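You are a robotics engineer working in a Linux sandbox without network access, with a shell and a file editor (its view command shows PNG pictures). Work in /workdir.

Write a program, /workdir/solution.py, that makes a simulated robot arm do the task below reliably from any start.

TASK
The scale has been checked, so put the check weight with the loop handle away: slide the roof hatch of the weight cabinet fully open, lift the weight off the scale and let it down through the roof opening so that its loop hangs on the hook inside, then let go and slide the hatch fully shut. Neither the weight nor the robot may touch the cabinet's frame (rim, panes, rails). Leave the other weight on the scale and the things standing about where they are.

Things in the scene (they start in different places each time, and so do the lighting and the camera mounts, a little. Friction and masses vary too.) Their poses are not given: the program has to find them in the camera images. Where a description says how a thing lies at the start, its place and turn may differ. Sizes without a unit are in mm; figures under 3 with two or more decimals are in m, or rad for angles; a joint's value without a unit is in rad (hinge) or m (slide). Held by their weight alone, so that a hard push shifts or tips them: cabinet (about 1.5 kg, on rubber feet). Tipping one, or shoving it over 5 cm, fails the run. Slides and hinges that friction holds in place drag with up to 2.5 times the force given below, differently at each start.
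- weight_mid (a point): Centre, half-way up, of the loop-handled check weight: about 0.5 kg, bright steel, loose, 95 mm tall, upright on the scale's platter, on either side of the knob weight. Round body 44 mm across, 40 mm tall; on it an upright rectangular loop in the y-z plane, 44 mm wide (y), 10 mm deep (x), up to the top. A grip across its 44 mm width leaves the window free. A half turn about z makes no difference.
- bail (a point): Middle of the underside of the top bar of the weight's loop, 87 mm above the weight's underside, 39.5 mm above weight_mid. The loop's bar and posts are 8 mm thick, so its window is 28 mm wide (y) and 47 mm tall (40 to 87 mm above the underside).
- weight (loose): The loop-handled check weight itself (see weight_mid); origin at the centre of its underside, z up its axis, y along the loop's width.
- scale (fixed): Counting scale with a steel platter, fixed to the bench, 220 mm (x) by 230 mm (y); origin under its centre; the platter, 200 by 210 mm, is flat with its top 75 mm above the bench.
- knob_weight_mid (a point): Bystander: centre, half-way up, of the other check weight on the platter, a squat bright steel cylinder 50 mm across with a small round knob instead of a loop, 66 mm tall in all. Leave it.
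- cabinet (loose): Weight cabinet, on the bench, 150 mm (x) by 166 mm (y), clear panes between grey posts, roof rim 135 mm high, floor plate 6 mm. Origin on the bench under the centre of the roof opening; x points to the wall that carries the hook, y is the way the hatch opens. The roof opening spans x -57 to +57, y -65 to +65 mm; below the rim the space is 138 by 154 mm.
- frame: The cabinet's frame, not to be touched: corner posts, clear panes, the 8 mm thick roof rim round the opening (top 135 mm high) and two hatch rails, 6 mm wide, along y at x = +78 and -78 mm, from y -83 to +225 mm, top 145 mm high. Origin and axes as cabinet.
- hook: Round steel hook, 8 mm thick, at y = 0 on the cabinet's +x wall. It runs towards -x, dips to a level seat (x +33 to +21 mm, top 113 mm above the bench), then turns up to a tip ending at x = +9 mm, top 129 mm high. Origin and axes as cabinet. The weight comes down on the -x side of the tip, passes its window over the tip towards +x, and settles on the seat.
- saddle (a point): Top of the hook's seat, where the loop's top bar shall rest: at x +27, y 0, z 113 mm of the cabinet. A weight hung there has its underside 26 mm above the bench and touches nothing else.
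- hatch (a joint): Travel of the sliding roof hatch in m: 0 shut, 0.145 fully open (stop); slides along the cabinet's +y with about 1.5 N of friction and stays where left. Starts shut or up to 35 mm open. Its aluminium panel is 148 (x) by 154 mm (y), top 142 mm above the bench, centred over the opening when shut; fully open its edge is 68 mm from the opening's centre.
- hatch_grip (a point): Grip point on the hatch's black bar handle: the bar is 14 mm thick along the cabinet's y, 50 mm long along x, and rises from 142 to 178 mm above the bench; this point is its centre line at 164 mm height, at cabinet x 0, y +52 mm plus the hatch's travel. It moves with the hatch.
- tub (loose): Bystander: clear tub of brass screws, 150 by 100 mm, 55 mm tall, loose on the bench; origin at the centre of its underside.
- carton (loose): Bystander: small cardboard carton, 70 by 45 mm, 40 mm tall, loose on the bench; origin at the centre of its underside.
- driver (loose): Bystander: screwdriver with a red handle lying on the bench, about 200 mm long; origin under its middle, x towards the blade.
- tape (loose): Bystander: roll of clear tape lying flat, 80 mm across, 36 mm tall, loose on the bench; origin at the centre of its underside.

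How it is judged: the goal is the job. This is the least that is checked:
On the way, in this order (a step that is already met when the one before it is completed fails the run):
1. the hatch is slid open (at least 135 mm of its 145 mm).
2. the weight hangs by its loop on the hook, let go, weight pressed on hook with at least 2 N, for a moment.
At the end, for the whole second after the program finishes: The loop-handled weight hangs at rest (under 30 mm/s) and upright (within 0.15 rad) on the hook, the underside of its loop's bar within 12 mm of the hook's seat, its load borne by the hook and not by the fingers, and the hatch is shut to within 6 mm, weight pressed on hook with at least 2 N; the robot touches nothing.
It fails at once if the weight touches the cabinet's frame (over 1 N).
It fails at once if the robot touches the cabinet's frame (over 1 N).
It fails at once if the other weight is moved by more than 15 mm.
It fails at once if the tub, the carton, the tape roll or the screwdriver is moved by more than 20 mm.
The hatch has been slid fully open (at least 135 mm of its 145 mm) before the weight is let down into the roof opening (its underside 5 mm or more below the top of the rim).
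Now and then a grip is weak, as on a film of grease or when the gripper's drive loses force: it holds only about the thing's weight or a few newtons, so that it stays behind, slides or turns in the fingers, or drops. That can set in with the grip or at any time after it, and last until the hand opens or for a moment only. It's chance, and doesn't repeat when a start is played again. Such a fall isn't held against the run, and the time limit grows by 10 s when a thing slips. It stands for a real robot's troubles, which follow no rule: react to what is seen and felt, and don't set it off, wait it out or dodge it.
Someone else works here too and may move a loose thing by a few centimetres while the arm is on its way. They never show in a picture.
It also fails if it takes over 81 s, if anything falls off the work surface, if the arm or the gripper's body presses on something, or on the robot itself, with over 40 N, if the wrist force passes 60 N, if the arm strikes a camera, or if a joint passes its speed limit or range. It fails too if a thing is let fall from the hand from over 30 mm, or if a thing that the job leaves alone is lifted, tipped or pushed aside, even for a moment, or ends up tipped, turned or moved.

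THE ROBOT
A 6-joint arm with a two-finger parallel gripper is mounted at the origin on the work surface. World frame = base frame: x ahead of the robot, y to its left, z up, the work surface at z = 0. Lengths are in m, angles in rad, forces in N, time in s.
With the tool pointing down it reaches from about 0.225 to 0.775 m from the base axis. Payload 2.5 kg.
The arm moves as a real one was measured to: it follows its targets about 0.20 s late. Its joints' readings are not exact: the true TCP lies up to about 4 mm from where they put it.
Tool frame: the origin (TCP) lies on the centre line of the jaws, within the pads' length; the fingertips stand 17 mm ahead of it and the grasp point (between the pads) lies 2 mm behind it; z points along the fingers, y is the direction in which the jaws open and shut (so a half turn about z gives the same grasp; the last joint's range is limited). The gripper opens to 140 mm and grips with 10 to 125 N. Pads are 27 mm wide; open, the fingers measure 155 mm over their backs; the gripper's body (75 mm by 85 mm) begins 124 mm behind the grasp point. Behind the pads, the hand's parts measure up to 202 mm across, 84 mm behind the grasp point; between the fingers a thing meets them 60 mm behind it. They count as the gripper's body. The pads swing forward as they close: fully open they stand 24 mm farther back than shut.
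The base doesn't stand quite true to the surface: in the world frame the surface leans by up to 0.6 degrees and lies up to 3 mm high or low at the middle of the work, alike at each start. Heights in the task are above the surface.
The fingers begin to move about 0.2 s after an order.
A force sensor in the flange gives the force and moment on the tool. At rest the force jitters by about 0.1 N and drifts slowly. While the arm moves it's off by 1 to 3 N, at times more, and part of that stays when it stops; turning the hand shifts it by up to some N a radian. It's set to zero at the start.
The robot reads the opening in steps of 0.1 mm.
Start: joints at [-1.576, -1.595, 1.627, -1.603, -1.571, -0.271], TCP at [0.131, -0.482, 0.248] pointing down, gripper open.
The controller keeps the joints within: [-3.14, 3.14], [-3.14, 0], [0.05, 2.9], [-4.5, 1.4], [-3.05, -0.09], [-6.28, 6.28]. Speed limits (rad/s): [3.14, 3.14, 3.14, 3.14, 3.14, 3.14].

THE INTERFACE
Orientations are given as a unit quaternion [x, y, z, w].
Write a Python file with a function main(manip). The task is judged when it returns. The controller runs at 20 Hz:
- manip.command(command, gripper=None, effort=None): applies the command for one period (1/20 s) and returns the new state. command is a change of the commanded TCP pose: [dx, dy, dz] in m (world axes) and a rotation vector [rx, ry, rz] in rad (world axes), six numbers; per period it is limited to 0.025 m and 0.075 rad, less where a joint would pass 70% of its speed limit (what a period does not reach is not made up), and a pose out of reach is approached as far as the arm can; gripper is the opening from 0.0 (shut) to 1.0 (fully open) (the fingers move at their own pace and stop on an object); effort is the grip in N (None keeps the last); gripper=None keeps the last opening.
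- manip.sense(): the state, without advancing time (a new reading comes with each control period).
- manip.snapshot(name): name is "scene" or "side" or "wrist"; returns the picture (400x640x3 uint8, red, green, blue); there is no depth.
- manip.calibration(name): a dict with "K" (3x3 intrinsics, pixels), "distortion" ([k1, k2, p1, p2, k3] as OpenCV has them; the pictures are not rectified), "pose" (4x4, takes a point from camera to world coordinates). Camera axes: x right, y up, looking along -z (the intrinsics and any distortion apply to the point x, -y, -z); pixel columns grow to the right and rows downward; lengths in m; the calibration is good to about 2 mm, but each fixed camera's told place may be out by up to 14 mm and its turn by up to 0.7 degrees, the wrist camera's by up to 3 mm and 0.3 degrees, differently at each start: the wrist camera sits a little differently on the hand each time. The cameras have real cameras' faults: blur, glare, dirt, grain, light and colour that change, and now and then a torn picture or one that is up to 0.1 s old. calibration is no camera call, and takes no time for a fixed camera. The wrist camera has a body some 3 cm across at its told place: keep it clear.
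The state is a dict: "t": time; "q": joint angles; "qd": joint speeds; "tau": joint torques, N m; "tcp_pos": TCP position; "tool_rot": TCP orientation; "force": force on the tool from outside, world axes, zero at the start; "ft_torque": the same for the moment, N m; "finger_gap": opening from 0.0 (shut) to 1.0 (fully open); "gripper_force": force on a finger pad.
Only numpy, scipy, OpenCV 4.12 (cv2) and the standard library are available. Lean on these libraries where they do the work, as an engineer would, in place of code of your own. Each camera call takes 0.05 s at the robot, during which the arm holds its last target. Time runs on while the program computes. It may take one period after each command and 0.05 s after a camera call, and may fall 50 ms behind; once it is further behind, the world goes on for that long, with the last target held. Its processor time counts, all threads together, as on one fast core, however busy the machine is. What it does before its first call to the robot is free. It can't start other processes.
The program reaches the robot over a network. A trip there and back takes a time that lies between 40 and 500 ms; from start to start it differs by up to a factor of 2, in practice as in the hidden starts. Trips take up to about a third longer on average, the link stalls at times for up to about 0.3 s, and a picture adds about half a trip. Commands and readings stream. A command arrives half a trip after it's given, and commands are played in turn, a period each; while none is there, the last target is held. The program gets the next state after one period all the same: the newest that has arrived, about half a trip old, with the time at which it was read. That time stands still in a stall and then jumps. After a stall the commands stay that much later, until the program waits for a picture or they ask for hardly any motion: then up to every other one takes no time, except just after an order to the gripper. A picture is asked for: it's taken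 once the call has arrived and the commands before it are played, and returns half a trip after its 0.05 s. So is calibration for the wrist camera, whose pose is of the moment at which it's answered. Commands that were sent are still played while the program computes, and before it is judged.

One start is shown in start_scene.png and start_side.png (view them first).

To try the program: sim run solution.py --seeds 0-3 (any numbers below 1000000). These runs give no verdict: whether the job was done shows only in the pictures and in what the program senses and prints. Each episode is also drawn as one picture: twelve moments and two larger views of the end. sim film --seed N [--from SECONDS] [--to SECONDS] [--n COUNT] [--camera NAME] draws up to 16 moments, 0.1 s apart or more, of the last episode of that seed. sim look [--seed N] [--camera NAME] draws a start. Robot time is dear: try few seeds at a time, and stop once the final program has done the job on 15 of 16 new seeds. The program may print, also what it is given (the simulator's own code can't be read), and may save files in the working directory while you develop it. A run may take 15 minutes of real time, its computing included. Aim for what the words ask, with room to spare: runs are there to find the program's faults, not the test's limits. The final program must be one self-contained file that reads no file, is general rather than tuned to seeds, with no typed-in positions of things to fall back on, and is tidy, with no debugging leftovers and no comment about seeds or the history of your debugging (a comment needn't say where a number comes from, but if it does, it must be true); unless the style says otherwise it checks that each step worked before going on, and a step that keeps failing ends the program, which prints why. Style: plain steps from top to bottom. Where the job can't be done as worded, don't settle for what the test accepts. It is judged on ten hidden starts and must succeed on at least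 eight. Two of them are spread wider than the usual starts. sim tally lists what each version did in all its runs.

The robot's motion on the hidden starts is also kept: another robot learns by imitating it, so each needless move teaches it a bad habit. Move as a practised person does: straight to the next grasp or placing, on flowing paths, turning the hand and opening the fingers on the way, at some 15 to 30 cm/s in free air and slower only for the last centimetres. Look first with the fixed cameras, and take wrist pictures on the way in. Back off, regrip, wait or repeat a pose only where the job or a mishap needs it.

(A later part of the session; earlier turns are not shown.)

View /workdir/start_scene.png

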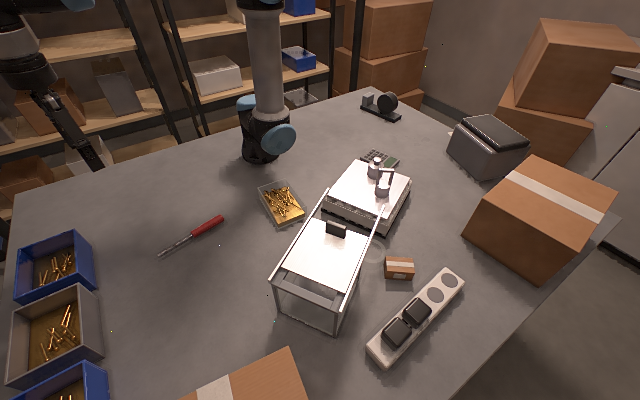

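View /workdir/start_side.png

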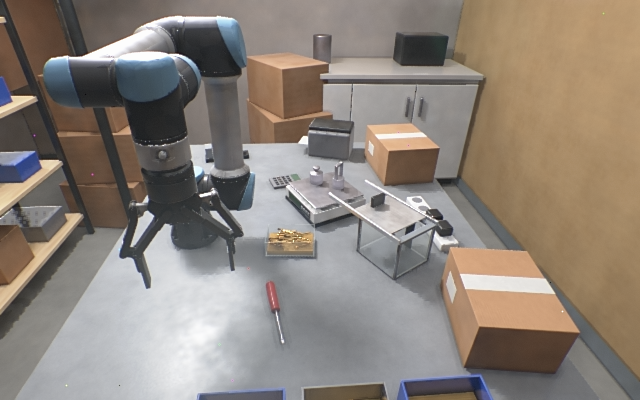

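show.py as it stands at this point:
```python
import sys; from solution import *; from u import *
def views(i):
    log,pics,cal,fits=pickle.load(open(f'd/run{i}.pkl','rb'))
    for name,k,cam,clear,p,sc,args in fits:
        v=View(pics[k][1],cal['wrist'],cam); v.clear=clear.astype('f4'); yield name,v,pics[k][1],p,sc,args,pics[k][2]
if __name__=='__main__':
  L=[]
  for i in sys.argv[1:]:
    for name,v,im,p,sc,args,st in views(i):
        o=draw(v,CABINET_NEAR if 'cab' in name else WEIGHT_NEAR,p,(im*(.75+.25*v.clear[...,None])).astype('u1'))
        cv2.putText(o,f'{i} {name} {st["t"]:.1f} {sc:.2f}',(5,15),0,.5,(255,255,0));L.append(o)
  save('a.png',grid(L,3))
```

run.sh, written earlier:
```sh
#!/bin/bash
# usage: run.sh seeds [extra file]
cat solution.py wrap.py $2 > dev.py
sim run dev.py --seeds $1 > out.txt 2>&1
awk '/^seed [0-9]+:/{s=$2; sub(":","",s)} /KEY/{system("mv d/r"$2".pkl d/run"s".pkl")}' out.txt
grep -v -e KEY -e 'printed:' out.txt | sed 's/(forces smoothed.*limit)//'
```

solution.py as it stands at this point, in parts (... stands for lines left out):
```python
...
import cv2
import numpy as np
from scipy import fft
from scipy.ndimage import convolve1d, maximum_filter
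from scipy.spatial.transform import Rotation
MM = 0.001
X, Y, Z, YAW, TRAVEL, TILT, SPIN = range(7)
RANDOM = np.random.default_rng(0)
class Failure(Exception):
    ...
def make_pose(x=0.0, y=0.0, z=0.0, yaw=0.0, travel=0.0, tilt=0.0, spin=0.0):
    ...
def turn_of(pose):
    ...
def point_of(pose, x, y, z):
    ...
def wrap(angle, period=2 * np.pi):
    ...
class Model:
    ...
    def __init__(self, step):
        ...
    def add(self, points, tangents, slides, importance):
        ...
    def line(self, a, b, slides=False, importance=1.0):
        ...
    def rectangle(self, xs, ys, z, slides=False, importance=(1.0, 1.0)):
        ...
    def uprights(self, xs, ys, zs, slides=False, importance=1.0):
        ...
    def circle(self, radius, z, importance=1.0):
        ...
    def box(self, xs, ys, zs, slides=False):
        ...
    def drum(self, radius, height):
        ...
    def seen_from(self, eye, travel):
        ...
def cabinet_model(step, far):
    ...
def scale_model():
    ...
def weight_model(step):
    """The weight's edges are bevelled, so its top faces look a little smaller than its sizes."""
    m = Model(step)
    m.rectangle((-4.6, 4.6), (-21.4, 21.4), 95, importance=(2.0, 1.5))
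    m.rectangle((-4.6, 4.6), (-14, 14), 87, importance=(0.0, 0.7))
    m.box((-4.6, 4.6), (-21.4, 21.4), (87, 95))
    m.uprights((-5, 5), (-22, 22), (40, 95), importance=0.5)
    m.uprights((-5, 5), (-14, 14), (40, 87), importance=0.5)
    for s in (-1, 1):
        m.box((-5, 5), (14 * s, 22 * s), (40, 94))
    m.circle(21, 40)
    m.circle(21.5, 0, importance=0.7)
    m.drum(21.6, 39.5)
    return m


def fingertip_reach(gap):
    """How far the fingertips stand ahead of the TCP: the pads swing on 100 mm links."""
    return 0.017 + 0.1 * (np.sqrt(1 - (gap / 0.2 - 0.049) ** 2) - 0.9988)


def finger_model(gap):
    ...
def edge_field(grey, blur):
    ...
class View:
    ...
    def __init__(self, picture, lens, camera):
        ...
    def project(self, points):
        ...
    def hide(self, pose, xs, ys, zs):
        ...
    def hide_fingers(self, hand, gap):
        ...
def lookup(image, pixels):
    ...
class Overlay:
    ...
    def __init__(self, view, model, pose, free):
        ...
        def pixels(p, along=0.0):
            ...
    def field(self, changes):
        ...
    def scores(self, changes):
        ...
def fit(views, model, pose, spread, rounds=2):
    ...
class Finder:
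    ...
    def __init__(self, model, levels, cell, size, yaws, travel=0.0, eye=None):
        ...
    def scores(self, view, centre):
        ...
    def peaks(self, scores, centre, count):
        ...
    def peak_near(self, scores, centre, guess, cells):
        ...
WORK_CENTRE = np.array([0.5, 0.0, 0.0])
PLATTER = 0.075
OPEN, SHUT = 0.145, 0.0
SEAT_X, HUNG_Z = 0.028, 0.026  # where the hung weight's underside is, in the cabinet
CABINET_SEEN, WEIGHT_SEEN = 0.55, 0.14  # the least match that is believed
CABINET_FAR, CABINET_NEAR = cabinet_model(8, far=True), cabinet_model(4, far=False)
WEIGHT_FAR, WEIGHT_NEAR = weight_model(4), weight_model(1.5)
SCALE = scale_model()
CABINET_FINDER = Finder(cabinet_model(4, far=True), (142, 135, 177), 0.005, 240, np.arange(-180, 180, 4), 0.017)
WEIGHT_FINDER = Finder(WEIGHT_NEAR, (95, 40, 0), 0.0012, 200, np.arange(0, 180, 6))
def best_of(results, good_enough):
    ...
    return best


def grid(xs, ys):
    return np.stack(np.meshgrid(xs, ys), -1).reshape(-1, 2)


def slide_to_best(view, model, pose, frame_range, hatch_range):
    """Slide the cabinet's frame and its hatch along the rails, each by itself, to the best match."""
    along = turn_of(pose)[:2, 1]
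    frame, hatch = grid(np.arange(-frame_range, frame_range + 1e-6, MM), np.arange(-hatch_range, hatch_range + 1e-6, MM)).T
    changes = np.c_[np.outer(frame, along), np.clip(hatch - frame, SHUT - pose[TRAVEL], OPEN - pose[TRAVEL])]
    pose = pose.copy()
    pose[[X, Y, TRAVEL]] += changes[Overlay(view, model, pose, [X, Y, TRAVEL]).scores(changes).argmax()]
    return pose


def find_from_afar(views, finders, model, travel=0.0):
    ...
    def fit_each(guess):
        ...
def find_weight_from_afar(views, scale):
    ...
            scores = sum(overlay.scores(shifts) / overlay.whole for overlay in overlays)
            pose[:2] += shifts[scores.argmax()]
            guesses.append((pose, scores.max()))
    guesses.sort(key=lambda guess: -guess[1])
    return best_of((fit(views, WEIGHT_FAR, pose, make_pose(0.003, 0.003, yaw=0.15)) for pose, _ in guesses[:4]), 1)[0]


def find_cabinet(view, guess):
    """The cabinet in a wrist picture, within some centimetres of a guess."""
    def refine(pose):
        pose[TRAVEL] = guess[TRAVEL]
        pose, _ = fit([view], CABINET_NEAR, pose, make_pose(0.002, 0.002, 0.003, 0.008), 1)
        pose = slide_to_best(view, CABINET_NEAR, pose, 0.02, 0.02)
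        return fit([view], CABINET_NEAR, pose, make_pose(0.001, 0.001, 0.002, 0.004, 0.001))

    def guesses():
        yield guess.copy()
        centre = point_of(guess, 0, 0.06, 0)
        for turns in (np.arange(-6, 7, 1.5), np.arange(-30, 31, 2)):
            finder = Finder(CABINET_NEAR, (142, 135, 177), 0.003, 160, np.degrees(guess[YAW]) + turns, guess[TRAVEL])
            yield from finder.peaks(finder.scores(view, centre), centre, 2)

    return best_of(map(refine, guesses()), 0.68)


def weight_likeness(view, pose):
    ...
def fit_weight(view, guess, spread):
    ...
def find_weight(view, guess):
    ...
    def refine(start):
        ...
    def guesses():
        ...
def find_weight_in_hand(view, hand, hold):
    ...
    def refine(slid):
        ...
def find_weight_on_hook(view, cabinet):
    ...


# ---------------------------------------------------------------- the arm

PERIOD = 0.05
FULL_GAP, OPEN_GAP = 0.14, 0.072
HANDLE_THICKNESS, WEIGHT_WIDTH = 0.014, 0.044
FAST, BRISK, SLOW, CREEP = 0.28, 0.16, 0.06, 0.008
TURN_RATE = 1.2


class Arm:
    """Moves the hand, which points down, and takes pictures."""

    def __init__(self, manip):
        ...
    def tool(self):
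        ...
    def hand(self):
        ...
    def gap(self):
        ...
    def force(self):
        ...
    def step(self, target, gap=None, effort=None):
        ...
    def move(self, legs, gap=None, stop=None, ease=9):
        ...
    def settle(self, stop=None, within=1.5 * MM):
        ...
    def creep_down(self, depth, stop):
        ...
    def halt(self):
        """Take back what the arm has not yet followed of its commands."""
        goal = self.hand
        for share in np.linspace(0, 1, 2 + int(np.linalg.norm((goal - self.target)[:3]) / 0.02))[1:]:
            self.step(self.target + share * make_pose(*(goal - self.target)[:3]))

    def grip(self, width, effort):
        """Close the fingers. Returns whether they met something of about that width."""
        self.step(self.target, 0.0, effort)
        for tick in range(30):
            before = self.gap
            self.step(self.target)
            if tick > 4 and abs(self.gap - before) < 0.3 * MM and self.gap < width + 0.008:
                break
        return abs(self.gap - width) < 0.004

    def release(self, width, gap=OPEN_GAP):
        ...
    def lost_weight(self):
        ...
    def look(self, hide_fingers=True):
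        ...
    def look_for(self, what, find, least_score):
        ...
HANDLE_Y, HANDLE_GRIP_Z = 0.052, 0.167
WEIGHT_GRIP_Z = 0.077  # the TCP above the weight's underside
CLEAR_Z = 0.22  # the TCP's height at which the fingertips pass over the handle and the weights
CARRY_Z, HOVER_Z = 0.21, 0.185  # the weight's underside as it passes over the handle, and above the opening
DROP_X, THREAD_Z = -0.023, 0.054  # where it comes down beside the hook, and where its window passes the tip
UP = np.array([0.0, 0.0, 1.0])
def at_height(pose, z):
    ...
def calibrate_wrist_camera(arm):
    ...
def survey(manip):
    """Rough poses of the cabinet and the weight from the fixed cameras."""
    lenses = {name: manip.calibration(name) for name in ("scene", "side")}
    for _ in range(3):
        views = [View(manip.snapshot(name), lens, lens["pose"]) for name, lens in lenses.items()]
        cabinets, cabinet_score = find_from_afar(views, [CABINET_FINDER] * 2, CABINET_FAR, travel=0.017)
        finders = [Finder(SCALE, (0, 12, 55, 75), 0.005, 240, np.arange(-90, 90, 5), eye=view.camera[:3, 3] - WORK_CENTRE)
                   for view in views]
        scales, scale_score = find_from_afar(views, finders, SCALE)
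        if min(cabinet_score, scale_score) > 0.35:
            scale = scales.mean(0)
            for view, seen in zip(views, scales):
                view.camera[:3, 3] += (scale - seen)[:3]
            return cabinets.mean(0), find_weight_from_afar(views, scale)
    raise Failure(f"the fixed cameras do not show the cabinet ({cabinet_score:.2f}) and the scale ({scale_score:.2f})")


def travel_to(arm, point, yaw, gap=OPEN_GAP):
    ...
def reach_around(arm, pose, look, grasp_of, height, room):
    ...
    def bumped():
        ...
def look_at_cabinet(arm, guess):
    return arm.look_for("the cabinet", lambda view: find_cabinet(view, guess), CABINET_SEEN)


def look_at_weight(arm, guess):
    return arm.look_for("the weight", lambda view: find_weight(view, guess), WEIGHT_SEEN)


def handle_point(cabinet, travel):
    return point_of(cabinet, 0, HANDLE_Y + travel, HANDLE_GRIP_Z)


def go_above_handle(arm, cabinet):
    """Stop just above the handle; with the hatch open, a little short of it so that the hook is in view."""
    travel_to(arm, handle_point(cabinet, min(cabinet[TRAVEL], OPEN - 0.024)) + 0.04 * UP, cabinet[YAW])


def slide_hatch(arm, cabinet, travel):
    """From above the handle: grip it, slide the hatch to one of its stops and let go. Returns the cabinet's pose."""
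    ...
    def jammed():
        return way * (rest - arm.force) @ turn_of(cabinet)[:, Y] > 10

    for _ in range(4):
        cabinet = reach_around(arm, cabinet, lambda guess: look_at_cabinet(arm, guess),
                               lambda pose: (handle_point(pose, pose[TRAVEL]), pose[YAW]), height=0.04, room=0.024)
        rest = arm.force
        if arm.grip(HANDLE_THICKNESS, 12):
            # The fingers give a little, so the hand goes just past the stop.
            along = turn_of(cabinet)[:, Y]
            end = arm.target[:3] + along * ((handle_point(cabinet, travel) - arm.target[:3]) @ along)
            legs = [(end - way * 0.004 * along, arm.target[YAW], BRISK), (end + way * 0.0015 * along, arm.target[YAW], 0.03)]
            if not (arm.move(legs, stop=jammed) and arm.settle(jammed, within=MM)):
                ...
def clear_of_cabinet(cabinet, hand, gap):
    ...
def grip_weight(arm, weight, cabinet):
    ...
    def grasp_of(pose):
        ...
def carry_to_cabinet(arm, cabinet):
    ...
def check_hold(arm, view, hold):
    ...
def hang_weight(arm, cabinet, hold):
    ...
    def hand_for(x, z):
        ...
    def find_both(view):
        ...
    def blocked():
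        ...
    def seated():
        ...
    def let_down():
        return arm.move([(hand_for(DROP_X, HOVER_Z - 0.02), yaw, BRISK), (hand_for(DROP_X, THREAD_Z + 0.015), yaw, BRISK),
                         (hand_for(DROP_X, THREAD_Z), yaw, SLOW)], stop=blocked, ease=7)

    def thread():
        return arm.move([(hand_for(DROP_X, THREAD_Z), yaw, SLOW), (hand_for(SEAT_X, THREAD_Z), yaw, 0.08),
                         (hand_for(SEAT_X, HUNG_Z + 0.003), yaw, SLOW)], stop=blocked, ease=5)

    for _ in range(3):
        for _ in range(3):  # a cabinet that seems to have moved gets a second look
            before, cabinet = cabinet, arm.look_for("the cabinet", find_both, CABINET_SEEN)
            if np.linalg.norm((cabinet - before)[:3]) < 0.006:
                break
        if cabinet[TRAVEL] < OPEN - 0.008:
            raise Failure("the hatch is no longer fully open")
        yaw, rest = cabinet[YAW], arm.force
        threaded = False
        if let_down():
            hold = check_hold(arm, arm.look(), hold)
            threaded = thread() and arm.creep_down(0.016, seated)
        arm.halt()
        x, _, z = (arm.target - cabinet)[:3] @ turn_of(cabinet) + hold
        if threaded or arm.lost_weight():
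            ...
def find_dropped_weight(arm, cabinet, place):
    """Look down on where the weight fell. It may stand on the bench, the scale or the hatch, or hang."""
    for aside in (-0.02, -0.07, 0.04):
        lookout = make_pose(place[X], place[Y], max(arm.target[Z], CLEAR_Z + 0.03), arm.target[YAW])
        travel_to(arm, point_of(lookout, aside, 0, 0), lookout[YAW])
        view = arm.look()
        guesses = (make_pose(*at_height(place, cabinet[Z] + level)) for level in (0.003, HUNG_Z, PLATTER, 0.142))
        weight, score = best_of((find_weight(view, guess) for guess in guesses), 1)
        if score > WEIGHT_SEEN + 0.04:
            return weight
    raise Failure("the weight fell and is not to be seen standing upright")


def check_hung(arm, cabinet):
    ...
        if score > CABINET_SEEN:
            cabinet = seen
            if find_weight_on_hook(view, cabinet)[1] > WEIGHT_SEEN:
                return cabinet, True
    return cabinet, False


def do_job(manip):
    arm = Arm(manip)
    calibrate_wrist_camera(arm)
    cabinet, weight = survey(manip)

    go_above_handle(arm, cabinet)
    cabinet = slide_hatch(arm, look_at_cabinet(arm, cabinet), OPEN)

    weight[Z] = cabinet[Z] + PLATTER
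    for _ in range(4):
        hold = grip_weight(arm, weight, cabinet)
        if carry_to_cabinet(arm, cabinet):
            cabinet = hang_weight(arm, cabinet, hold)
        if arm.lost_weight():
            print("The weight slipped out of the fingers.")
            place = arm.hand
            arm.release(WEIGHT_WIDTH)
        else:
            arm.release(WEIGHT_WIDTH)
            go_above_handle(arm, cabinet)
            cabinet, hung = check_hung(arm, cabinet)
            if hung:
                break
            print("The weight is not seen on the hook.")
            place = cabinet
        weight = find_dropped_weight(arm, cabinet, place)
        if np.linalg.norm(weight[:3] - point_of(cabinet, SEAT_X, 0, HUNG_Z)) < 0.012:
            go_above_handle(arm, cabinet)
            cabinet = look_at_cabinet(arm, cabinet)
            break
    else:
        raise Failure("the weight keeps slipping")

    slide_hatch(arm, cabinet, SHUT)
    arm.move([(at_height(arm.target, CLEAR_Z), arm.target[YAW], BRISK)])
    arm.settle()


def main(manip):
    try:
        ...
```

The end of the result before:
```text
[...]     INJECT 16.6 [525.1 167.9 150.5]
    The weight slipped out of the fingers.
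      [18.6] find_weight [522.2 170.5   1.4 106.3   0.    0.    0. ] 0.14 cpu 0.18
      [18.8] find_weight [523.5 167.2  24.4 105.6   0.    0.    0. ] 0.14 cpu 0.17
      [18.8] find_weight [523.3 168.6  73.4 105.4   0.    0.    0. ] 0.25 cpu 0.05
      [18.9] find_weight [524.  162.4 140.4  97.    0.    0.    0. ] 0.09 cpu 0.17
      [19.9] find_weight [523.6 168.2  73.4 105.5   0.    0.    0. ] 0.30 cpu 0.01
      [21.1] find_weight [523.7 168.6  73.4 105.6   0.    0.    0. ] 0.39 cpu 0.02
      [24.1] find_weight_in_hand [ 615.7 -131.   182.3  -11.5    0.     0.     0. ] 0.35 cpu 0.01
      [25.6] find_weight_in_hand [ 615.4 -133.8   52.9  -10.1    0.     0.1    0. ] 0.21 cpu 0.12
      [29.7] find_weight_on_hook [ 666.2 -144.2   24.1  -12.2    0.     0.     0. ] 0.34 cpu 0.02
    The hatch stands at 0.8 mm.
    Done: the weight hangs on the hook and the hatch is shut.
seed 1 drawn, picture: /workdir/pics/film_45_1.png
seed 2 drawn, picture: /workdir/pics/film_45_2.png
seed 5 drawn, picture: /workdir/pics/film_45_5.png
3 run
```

```bash
cd /workdir; python3 - <<'E'
s=open('solution.py').read()
def rep(a,b):
    global s
    assert a in s,a
    s=s.replace(a,b)
rep('''def slide_to_best(view, model, pose, frame_range, hatch_range):''','''def slide_to_best(view, pose):''')
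rep('''grid(np.arange(-frame_range, frame_range + 1e-6, MM), np.arange(-hatch_range, hatch_range + 1e-6, MM)).T''','''grid(np.arange(-20, 21), np.arange(-20, 21)).T * MM''')
rep("Overlay(view, model, pose, [X, Y, TRAVEL])","Overlay(view, CABINET_NEAR, pose, [X, Y, TRAVEL])")
rep("slide_to_best(view, CABINET_NEAR, pose, 0.02, 0.02)","slide_to_best(view, pose)")
rep('''        finders = [Finder(SCALE, (0, 12, 55, 75), 0.005, 240, np.arange(-90, 90, 5), eye=view.camera[:3, 3] - WORK_CENTRE)
                   for view in views]''','''        finders = [Finder(SCALE, (0, 12, 55, 75), 0.005, 240, np.arange(-90, 90, 5),
                          eye=view.camera[:3, 3] - WORK_CENTRE) for view in views]''')
rep('''BRISK), (end + way * 0.0015''','''BRISK),
                    (end + way * 0.0015''')
rep('''yaw, BRISK), (hand_for(DROP_X, THREAD_Z + 0.015), yaw, BRISK),''','''yaw, BRISK),
                         (hand_for(DROP_X, THREAD_Z + 0.015), yaw, BRISK),''')
rep('''        goal = self.hand
        for share in np.linspace(0, 1, 2 + int(np.linalg.norm((goal - self.target)[:3]) / 0.02))[1:]:
            self.step(self.target + share * make_pose(*(goal - self.target)[:3]))
''','''        lead = (self.target - self.hand)[:3]
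        count = 1 + int(np.linalg.norm(lead) / 0.02)
        for _ in range(count):
            self.step(self.target - make_pose(*lead / count))
''')
rep("self.gap < width + 0.008","self.gap < width + 0.003")
rep('''        threaded = False
''','''        stopped = True
''')
rep("threaded = thread() and arm.creep_down(0.016, seated)","stopped = not thread() or arm.creep_down(0.016, seated)")
rep("if threaded or arm.lost_weight():","if arm.lost_weight() or (stopped and abs(x - SEAT_X) < 0.006 and z < HUNG_Z + 0.012):")
rep('''        guesses = (make_pose(*at_height(place, cabinet[Z] + level)) for level in (0.003, HUNG_Z, PLATTER, 0.142))
        weight, score = best_of((find_weight(view, guess) for guess in guesses), 1)
''','''        guesses = [make_pose(*at_height(place, cabinet[Z] + level)) for level in (0.003, PLATTER, 0.142)]
        weight, score = best_of([find_weight_on_hook(view, cabinet)] + [find_weight(view, g) for g in guesses], 1)
''')
rep("ahead of the TCP: the pads swing on 100 mm links.","ahead of the TCP, with the pads modelled as swinging on 100 mm links.")
rep("The weight's edges are bevelled, so its top faces look a little smaller than its sizes.","The top faces are drawn slightly under size, as they appear in the wrist pictures.")
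rep("FAST, BRISK, SLOW, CREEP = 0.28, 0.16, 0.06, 0.008\nTURN_RATE = 1.2","FAST, BRISK, SLOW, CREEP = 0.28, 0.16, 0.06, 0.008  # m/s\nTURN_RATE = 1.2  # rad/s")
rep("def do_job(manip):\n    arm","def do_job(manip):\n    # Find the things.\n    arm")
rep("    go_above_handle(arm, cabinet)\n    cabinet = slide_hatch","    # Open the hatch.\n    go_above_handle(arm, cabinet)\n    cabinet = slide_hatch")
rep("    weight[Z] = cabinet[Z] + PLATTER\n","    # Hang the weight on the hook, picking it up again if it slips.\n    weight[Z] = cabinet[Z] + PLATTER\n")
rep("    slide_hatch(arm, cabinet, SHUT)\n","    # Shut the hatch and lift the hand off it.\n    slide_hatch(arm, cabinet, SHUT)\n")
rep("HUNG_Z)) < 0.012:\n","HUNG_Z)) < 0.012:  # it is on the hook\n")
open('solution.py','w').write(s)
E
awk 'length>120{print FNR": "length}' solution.py; python3 -m pyflakes solution.py; cat > t9.py <<'E'
from show import *
for i in range(14):
    F=list(views(i));C=[f for f in F if f[0]=='find_cabinet' and f[3][4]>.14];seen=set();out=[]
    for name,v,im,p,sc,args,st in F:
        if st['t']>C[0][6]['t'] and st['t'] not in seen:
            seen.add(st['t']);out.append('%.0f:%.2f%s'%(st['t'],find_weight_on_hook(v,C[-1][3])[1],'*' if any('hook' in f[0] and f[6]['t']<=st['t'] for f in F) else ''))
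    print(i,' '.join(out))
E
python3 t9.py
```

```text
0 10:0.00 11:0.00 14:0.00 15:0.00 16:0.00 20:0.03 22:0.02 26:0.27* 27:0.20* 30:0.03*
1 9:0.00 10:0.00 14:0.06 15:0.03 17:0.03 18:0.05 20:0.03 23:0.03 24:0.03 29:0.31* 30:0.19* 33:0.08*
2 11:0.00 12:0.00 16:0.05 18:0.03 22:0.26* 23:0.22* 26:0.04*
3 10:0.00 11:0.00 15:0.03 17:0.04
4 9:0.00 10:0.00 13:0.00 14:0.00 15:0.00 18:0.00 19:0.00 20:0.00 24:0.04 25:0.04 30:0.26* 31:0.22* 33:0.07*
5 10:0.00 11:0.00 13:0.00 15:0.00 16:0.00 19:0.00 20:0.00 21:0.00 24:0.02 26:0.03 30:0.34* 31:0.27* 34:0.02*
6 10:0.00 11:0.00 15:0.06 16:0.04 17:0.03 19:0.03 22:0.03 23:0.03 28:0.29* 29:0.25* 32:0.02*
7 10:0.00 11:0.00 16:0.06 17:0.04 21:0.20* 22:0.21* 25:0.03*
8 11:0.00 12:0.00 16:0.03 17:0.04 22:0.35* 23:0.29* 25:0.06*
9 11:0.00 12:0.00 16:0.05 17:0.02 22:0.23* 23:0.19* 26:0.05*
10 9:0.00 11:0.00 14:0.05 15:0.03 20:0.35* 21:0.27* 24:0.06*
11 9:0.00 10:0.00 14:0.04 15:0.03 20:0.21* 21:0.24* 24:0.05*
12 9:0.00 10:0.00 14:0.02 16:0.02 20:0.42* 21:0.39* 24:0.02*
13 9:0.00 10:0.00 14:0.08 15:0.01 20:0.35* 21:0.29* 24:0.09*
```

```bash
cd /workdir; sim run solution.py --seeds 100-107 | sed 's/(forces smoothed.*limit)//' | grep -v printed:
```

```text
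seed 100: ran (27.57 s, 0.52 s of it while the program computed)
  peaks : {'wrist_N': 6.55, 'joint_speed': 0.3}
    The hatch stands at 144.9 mm.
    The hatch stands at 0.6 mm.
    Done: the weight hangs on the hook and the hatch is shut.
seed 101: ran (26.81 s, 0.68 s of it while the program computed)
  peaks : {'wrist_N': 8.09, 'joint_speed': 0.49}
    The hatch stands at 144.3 mm.
    The hatch stands at 0.3 mm.
    Done: the weight hangs on the hook and the hatch is shut.
seed 102: ran (26.54 s, 0.64 s of it while the program computed)
  peaks : {'wrist_N': 8.02, 'joint_speed': 0.28}; upsets: ['cabinet was moved 26 mm at 2.5 s']
    The hatch stands at 144.5 mm.
    The hatch stands at 0.6 mm.
    Done: the weight hangs on the hook and the hatch is shut.
seed 103: ran (27.49 s, 0.72 s of it while the program computed)
  peaks : {'wrist_N': 7.7, 'joint_speed': 0.19}; upsets: ['cabinet was moved 18 mm at 2.8 s']
    The hatch stands at 144.3 mm.
    The hatch stands at 0.4 mm.
    Done: the weight hangs on the hook and the hatch is shut.
seed 104: ran (28.37 s, 0.65 s of it while the program computed)
  peaks : {'wrist_N': 11.41, 'joint_speed': 0.19}
    The hatch stands at 145.0 mm.
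    The hatch stands at 6.7 mm.
    The hatch stands at 0.5 mm.
    Done: the weight hangs on the hook and the hatch is shut.
seed 105: ran (27.09 s, 0.57 s of it while the program computed)
  peaks : {'wrist_N': 7.97, 'joint_speed': 0.51}; upsets: ['cabinet was moved 29 mm at 3.3 s']
    The hatch stands at 144.6 mm.
    The hatch stands at 0.4 mm.
    Done: the weight hangs on the hook and the hatch is shut.
seed 106: ran (27.17 s, 0.76 s of it while the program computed)
  peaks : {'wrist_N': 11.19, 'joint_speed': 0.54}
    The hatch stands at 144.8 mm.
    The hatch stands at 0.8 mm.
    Done: the weight hangs on the hook and the hatch is shut.
seed 107: ran (25.76 s, 0.62 s of it while the program computed)
  peaks : {'wrist_N': 7.88, 'joint_speed': 0.33}
    The hatch stands at 145.0 mm.
    The hatch stands at 0.4 mm.
    Done: the weight hangs on the hook and the hatch is shut.
seed 100 drawn, picture: /workdir/pics/film_53_100.png
seed 101 drawn, picture: /workdir/pics/film_53_101.png
seed 102 drawn, picture: /workdir/pics/film_53_102.png
seed 103 drawn, picture: /workdir/pics/film_53_103.png
seed 104 drawn, picture: /workdir/pics/film_53_104.png
seed 105 drawn, picture: /workdir/pics/film_53_105.png
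seed 106 drawn, picture: /workdir/pics/film_53_106.png
seed 107 drawn, picture: /workdir/pics/film_53_107.png
8 run
```

```bash
cd /workdir; ./run.sh 104 | grep -e cabinet -e hatch; python3 show.py 104; python3 - <<'E'
import cv2,numpy as np
I=[cv2.imread(f'pics/film_53_{i}.png') for i in range(100,108)]
cv2.imwrite('b.png',np.vstack([np.hstack([cv2.resize(a[675:],None,fx=.8,fy=.8) for a in I[r:r+2]]) for r in range(0,8,2)]))
E
```

View /workdir/a.png

View /workdir/b.png

```text
      [3.4] find_cabinet [ 569.  -329.5   -4.5    9.4    9.5    0.     0. ] 0.75 cpu 0.09
      [4.5] find_cabinet [ 568.4 -329.6   -4.6    9.3    9.6    0.     0. ] 0.71 cpu 0.10
      [6.8] find_cabinet [ 568.8 -328.4   -2.8    9.3  144.9    0.     0. ] 0.79 cpu 0.13
    The hatch stands at 144.9 mm.
      [14.2] find_cabinet [ 568.2 -329.9   -3.7    9.3  145.1    0.     0. ] 0.78 cpu 0.08
      [19.9] find_cabinet [ 568.6 -328.5   -3.8    9.4  144.2    0.     0. ] 0.81 cpu 0.10
      [21.1] find_cabinet [ 568.8 -328.3   -4.2    9.2  144.     0.     0. ] 0.72 cpu 0.12
      [23.7] find_cabinet [ 568.5 -329.7   -4.     9.2    0.6    0.     0. ] 0.68 cpu 0.10
    The hatch stands at 0.6 mm.
    Done: the weight hangs on the hook and the hatch is shut.
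```

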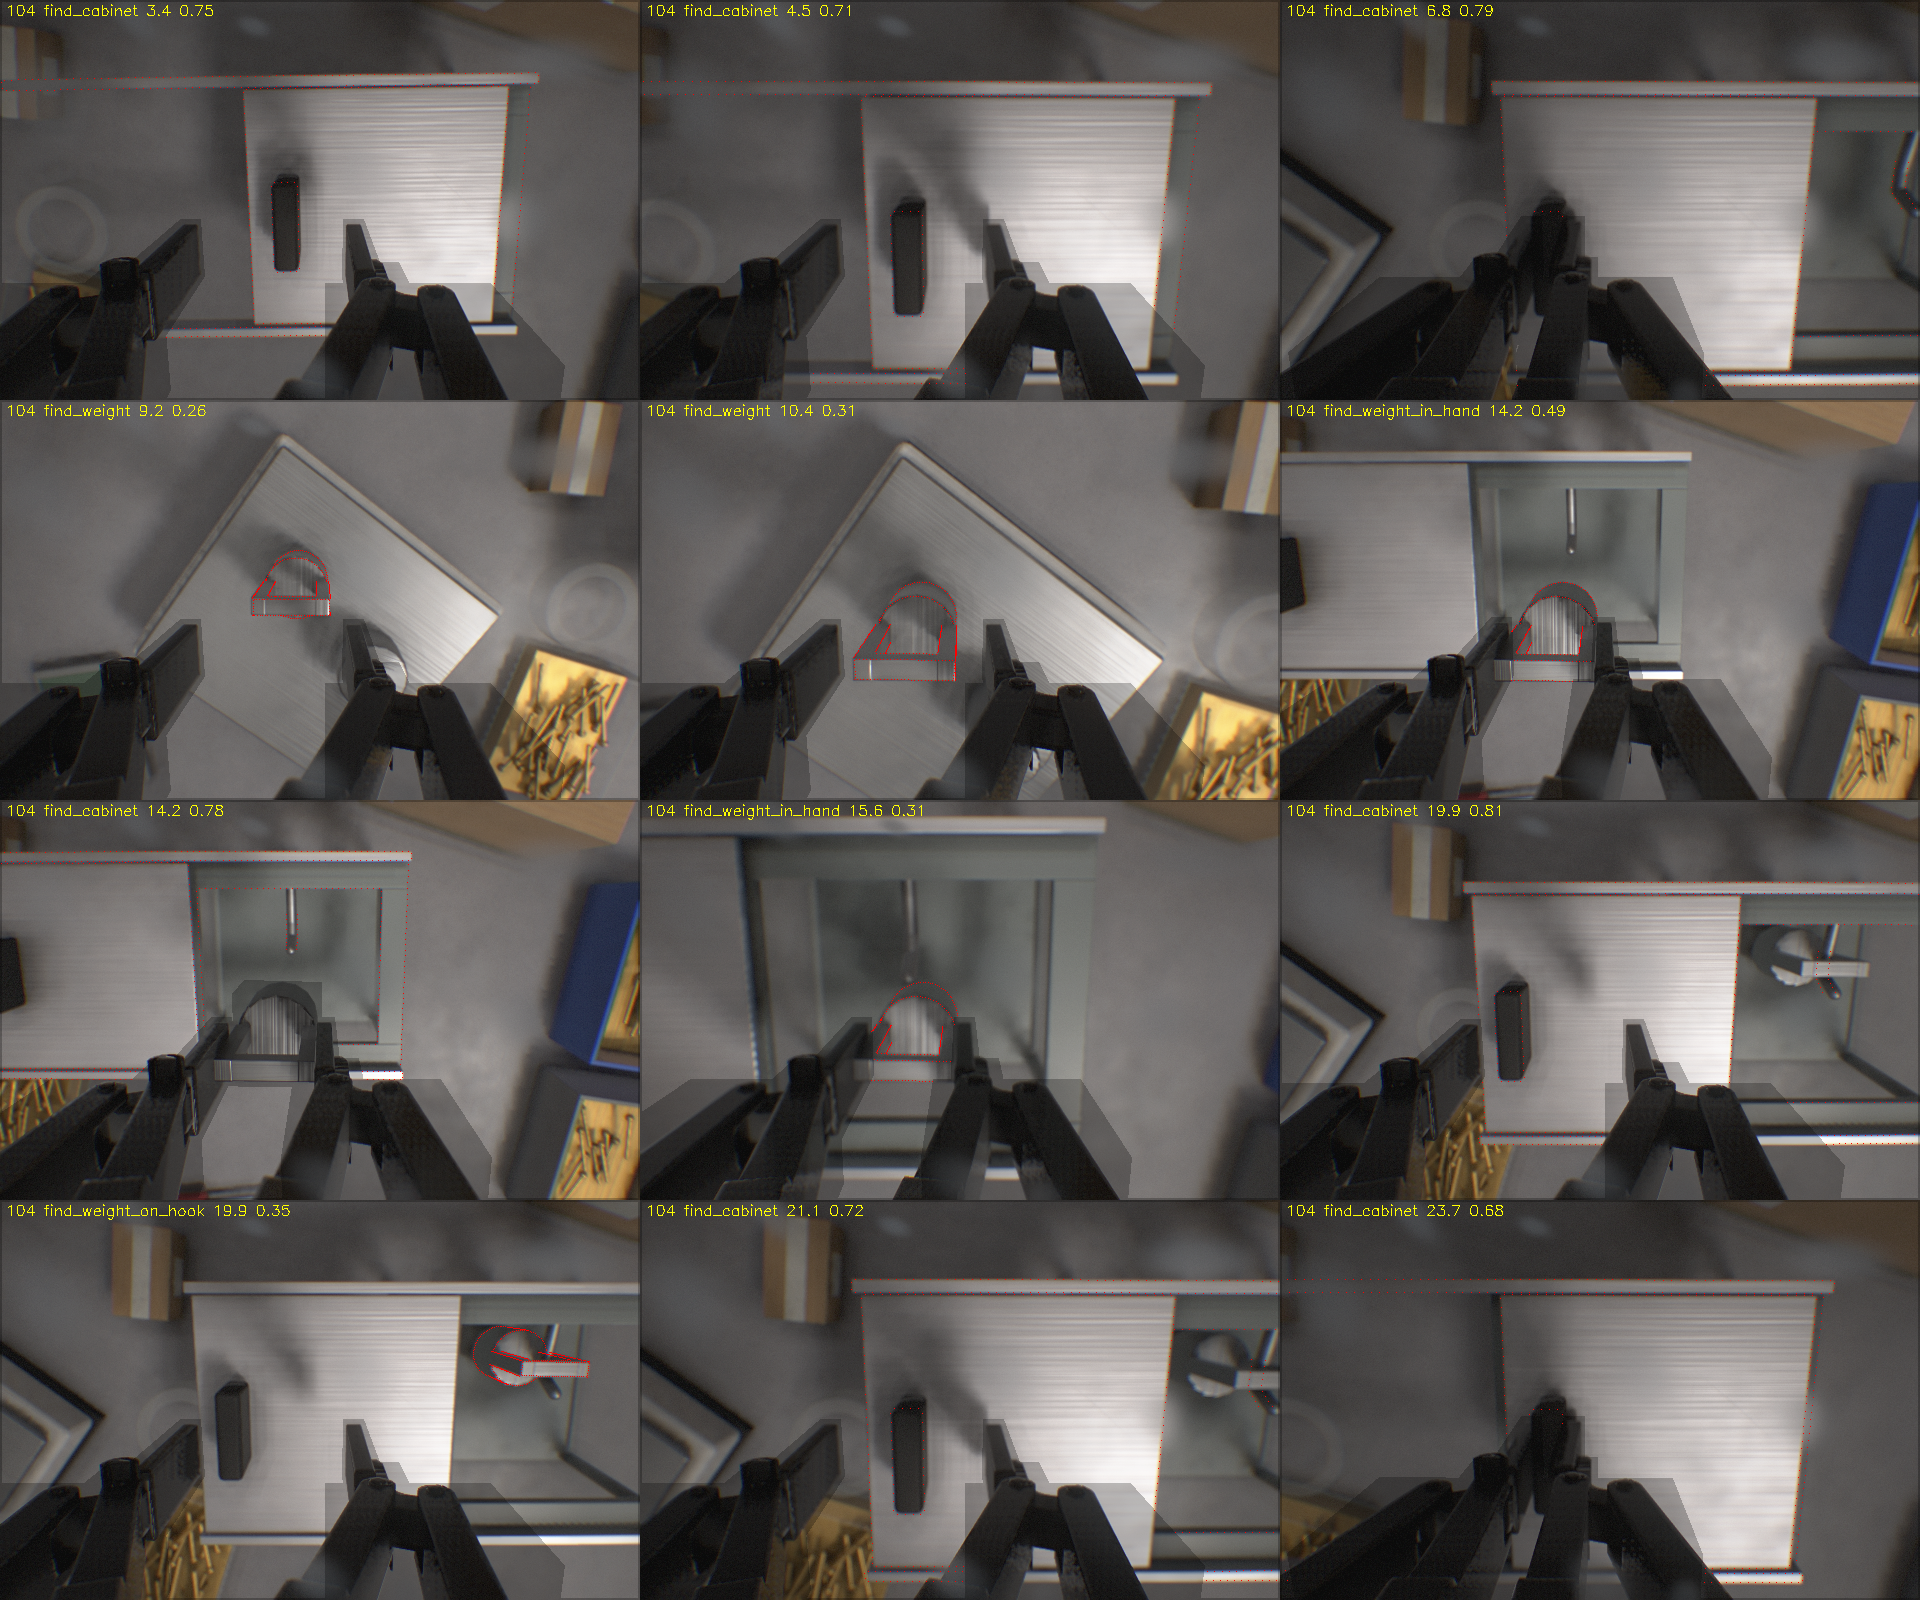

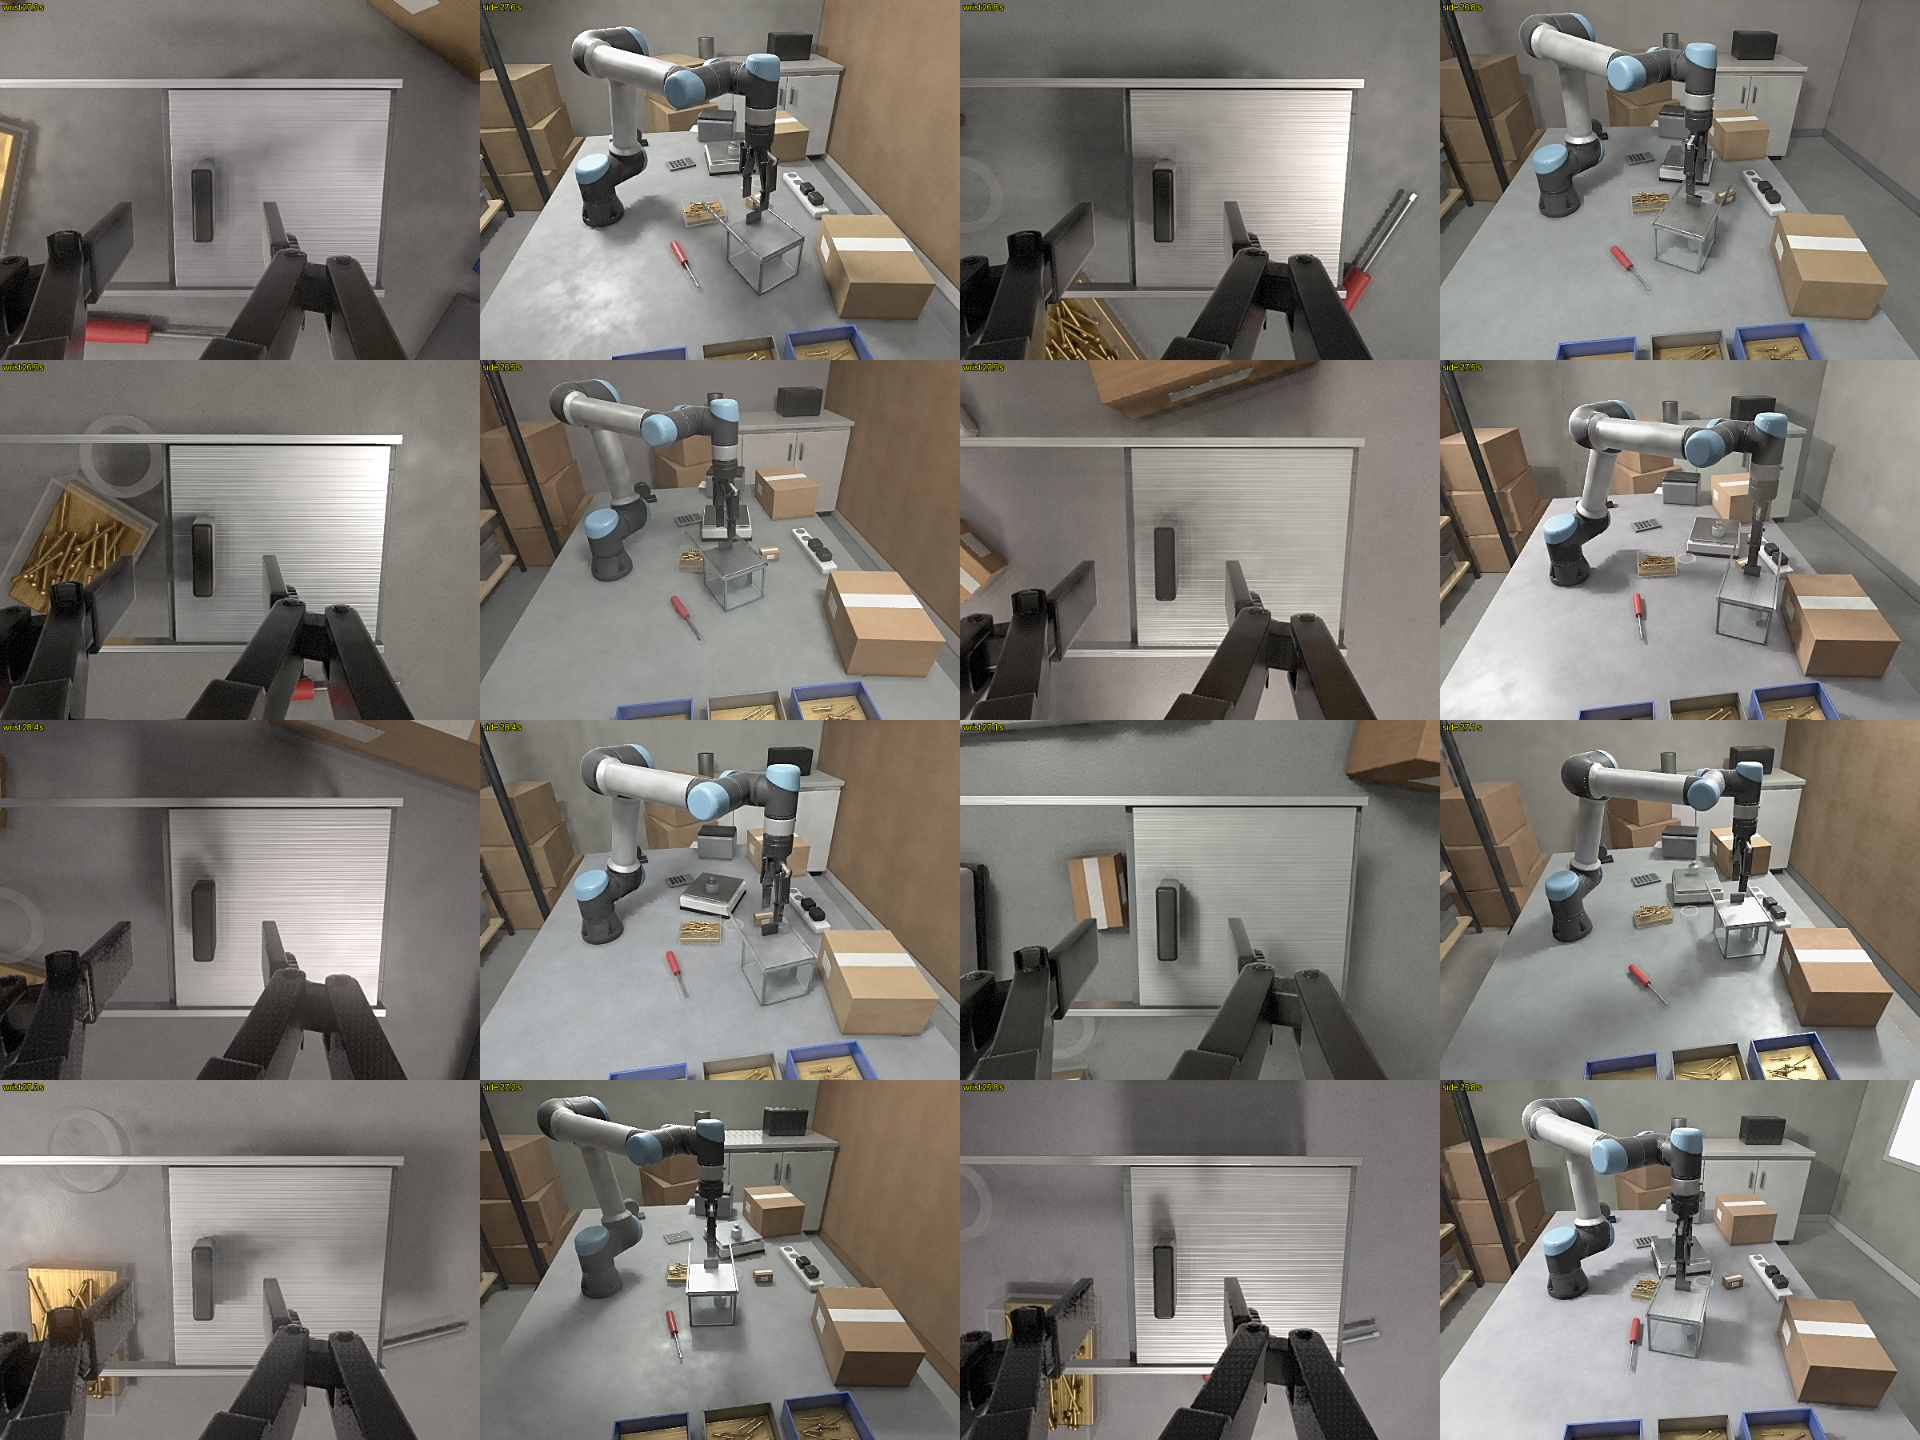

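```bash
cd /workdir; cat > t10.py <<'E'
from show import *
import solution
rg=np.random.default_rng(1);tot=0;bad=0
for i in [104]+list(range(14)):
    out=[]
    for name,v,im,p,sc,args,st in views(i):
        if name!='find_cabinet' or np.linalg.norm((args[0]-p)[:2])>.004: continue
        E=[]
        for k in range(12 if i==104 else 4):
            w=View(np.clip(im+rg.normal(0,1.5,im.shape),0,255).astype('u1'),v.lens,v.camera);w.clear=v.clear
            q,s=find_cabinet(w,args[0]);E.append(((q-p)[:3]@turn_of(p)[:,1]*1e3,(q-p)[4]*1e3,s))
        E=np.array(E);tot+=len(E);b=np.abs(E[:,:2]).max(1)>2;bad+=b.sum()
        if b.any(): out.append((round(st['t']),round(sc,2),E[b].round(2).tolist()))
    print(i,out)
print(bad,tot)
E
python3 t10.py
```

```text
104 [(21, 0.72, [[6.31, -6.32, 0.72]])]
0 []
1 []
2 []
3 []
4 []
5 [(34, 0.71, [[-3.04, 0.12, 0.78], [-2.99, 0.09, 0.78], [-2.95, 0.04, 0.78], [-3.02, 0.07, 0.78]])]
6 []
7 []
8 []
9 []
10 []
11 []
12 []
13 []
5 408
```

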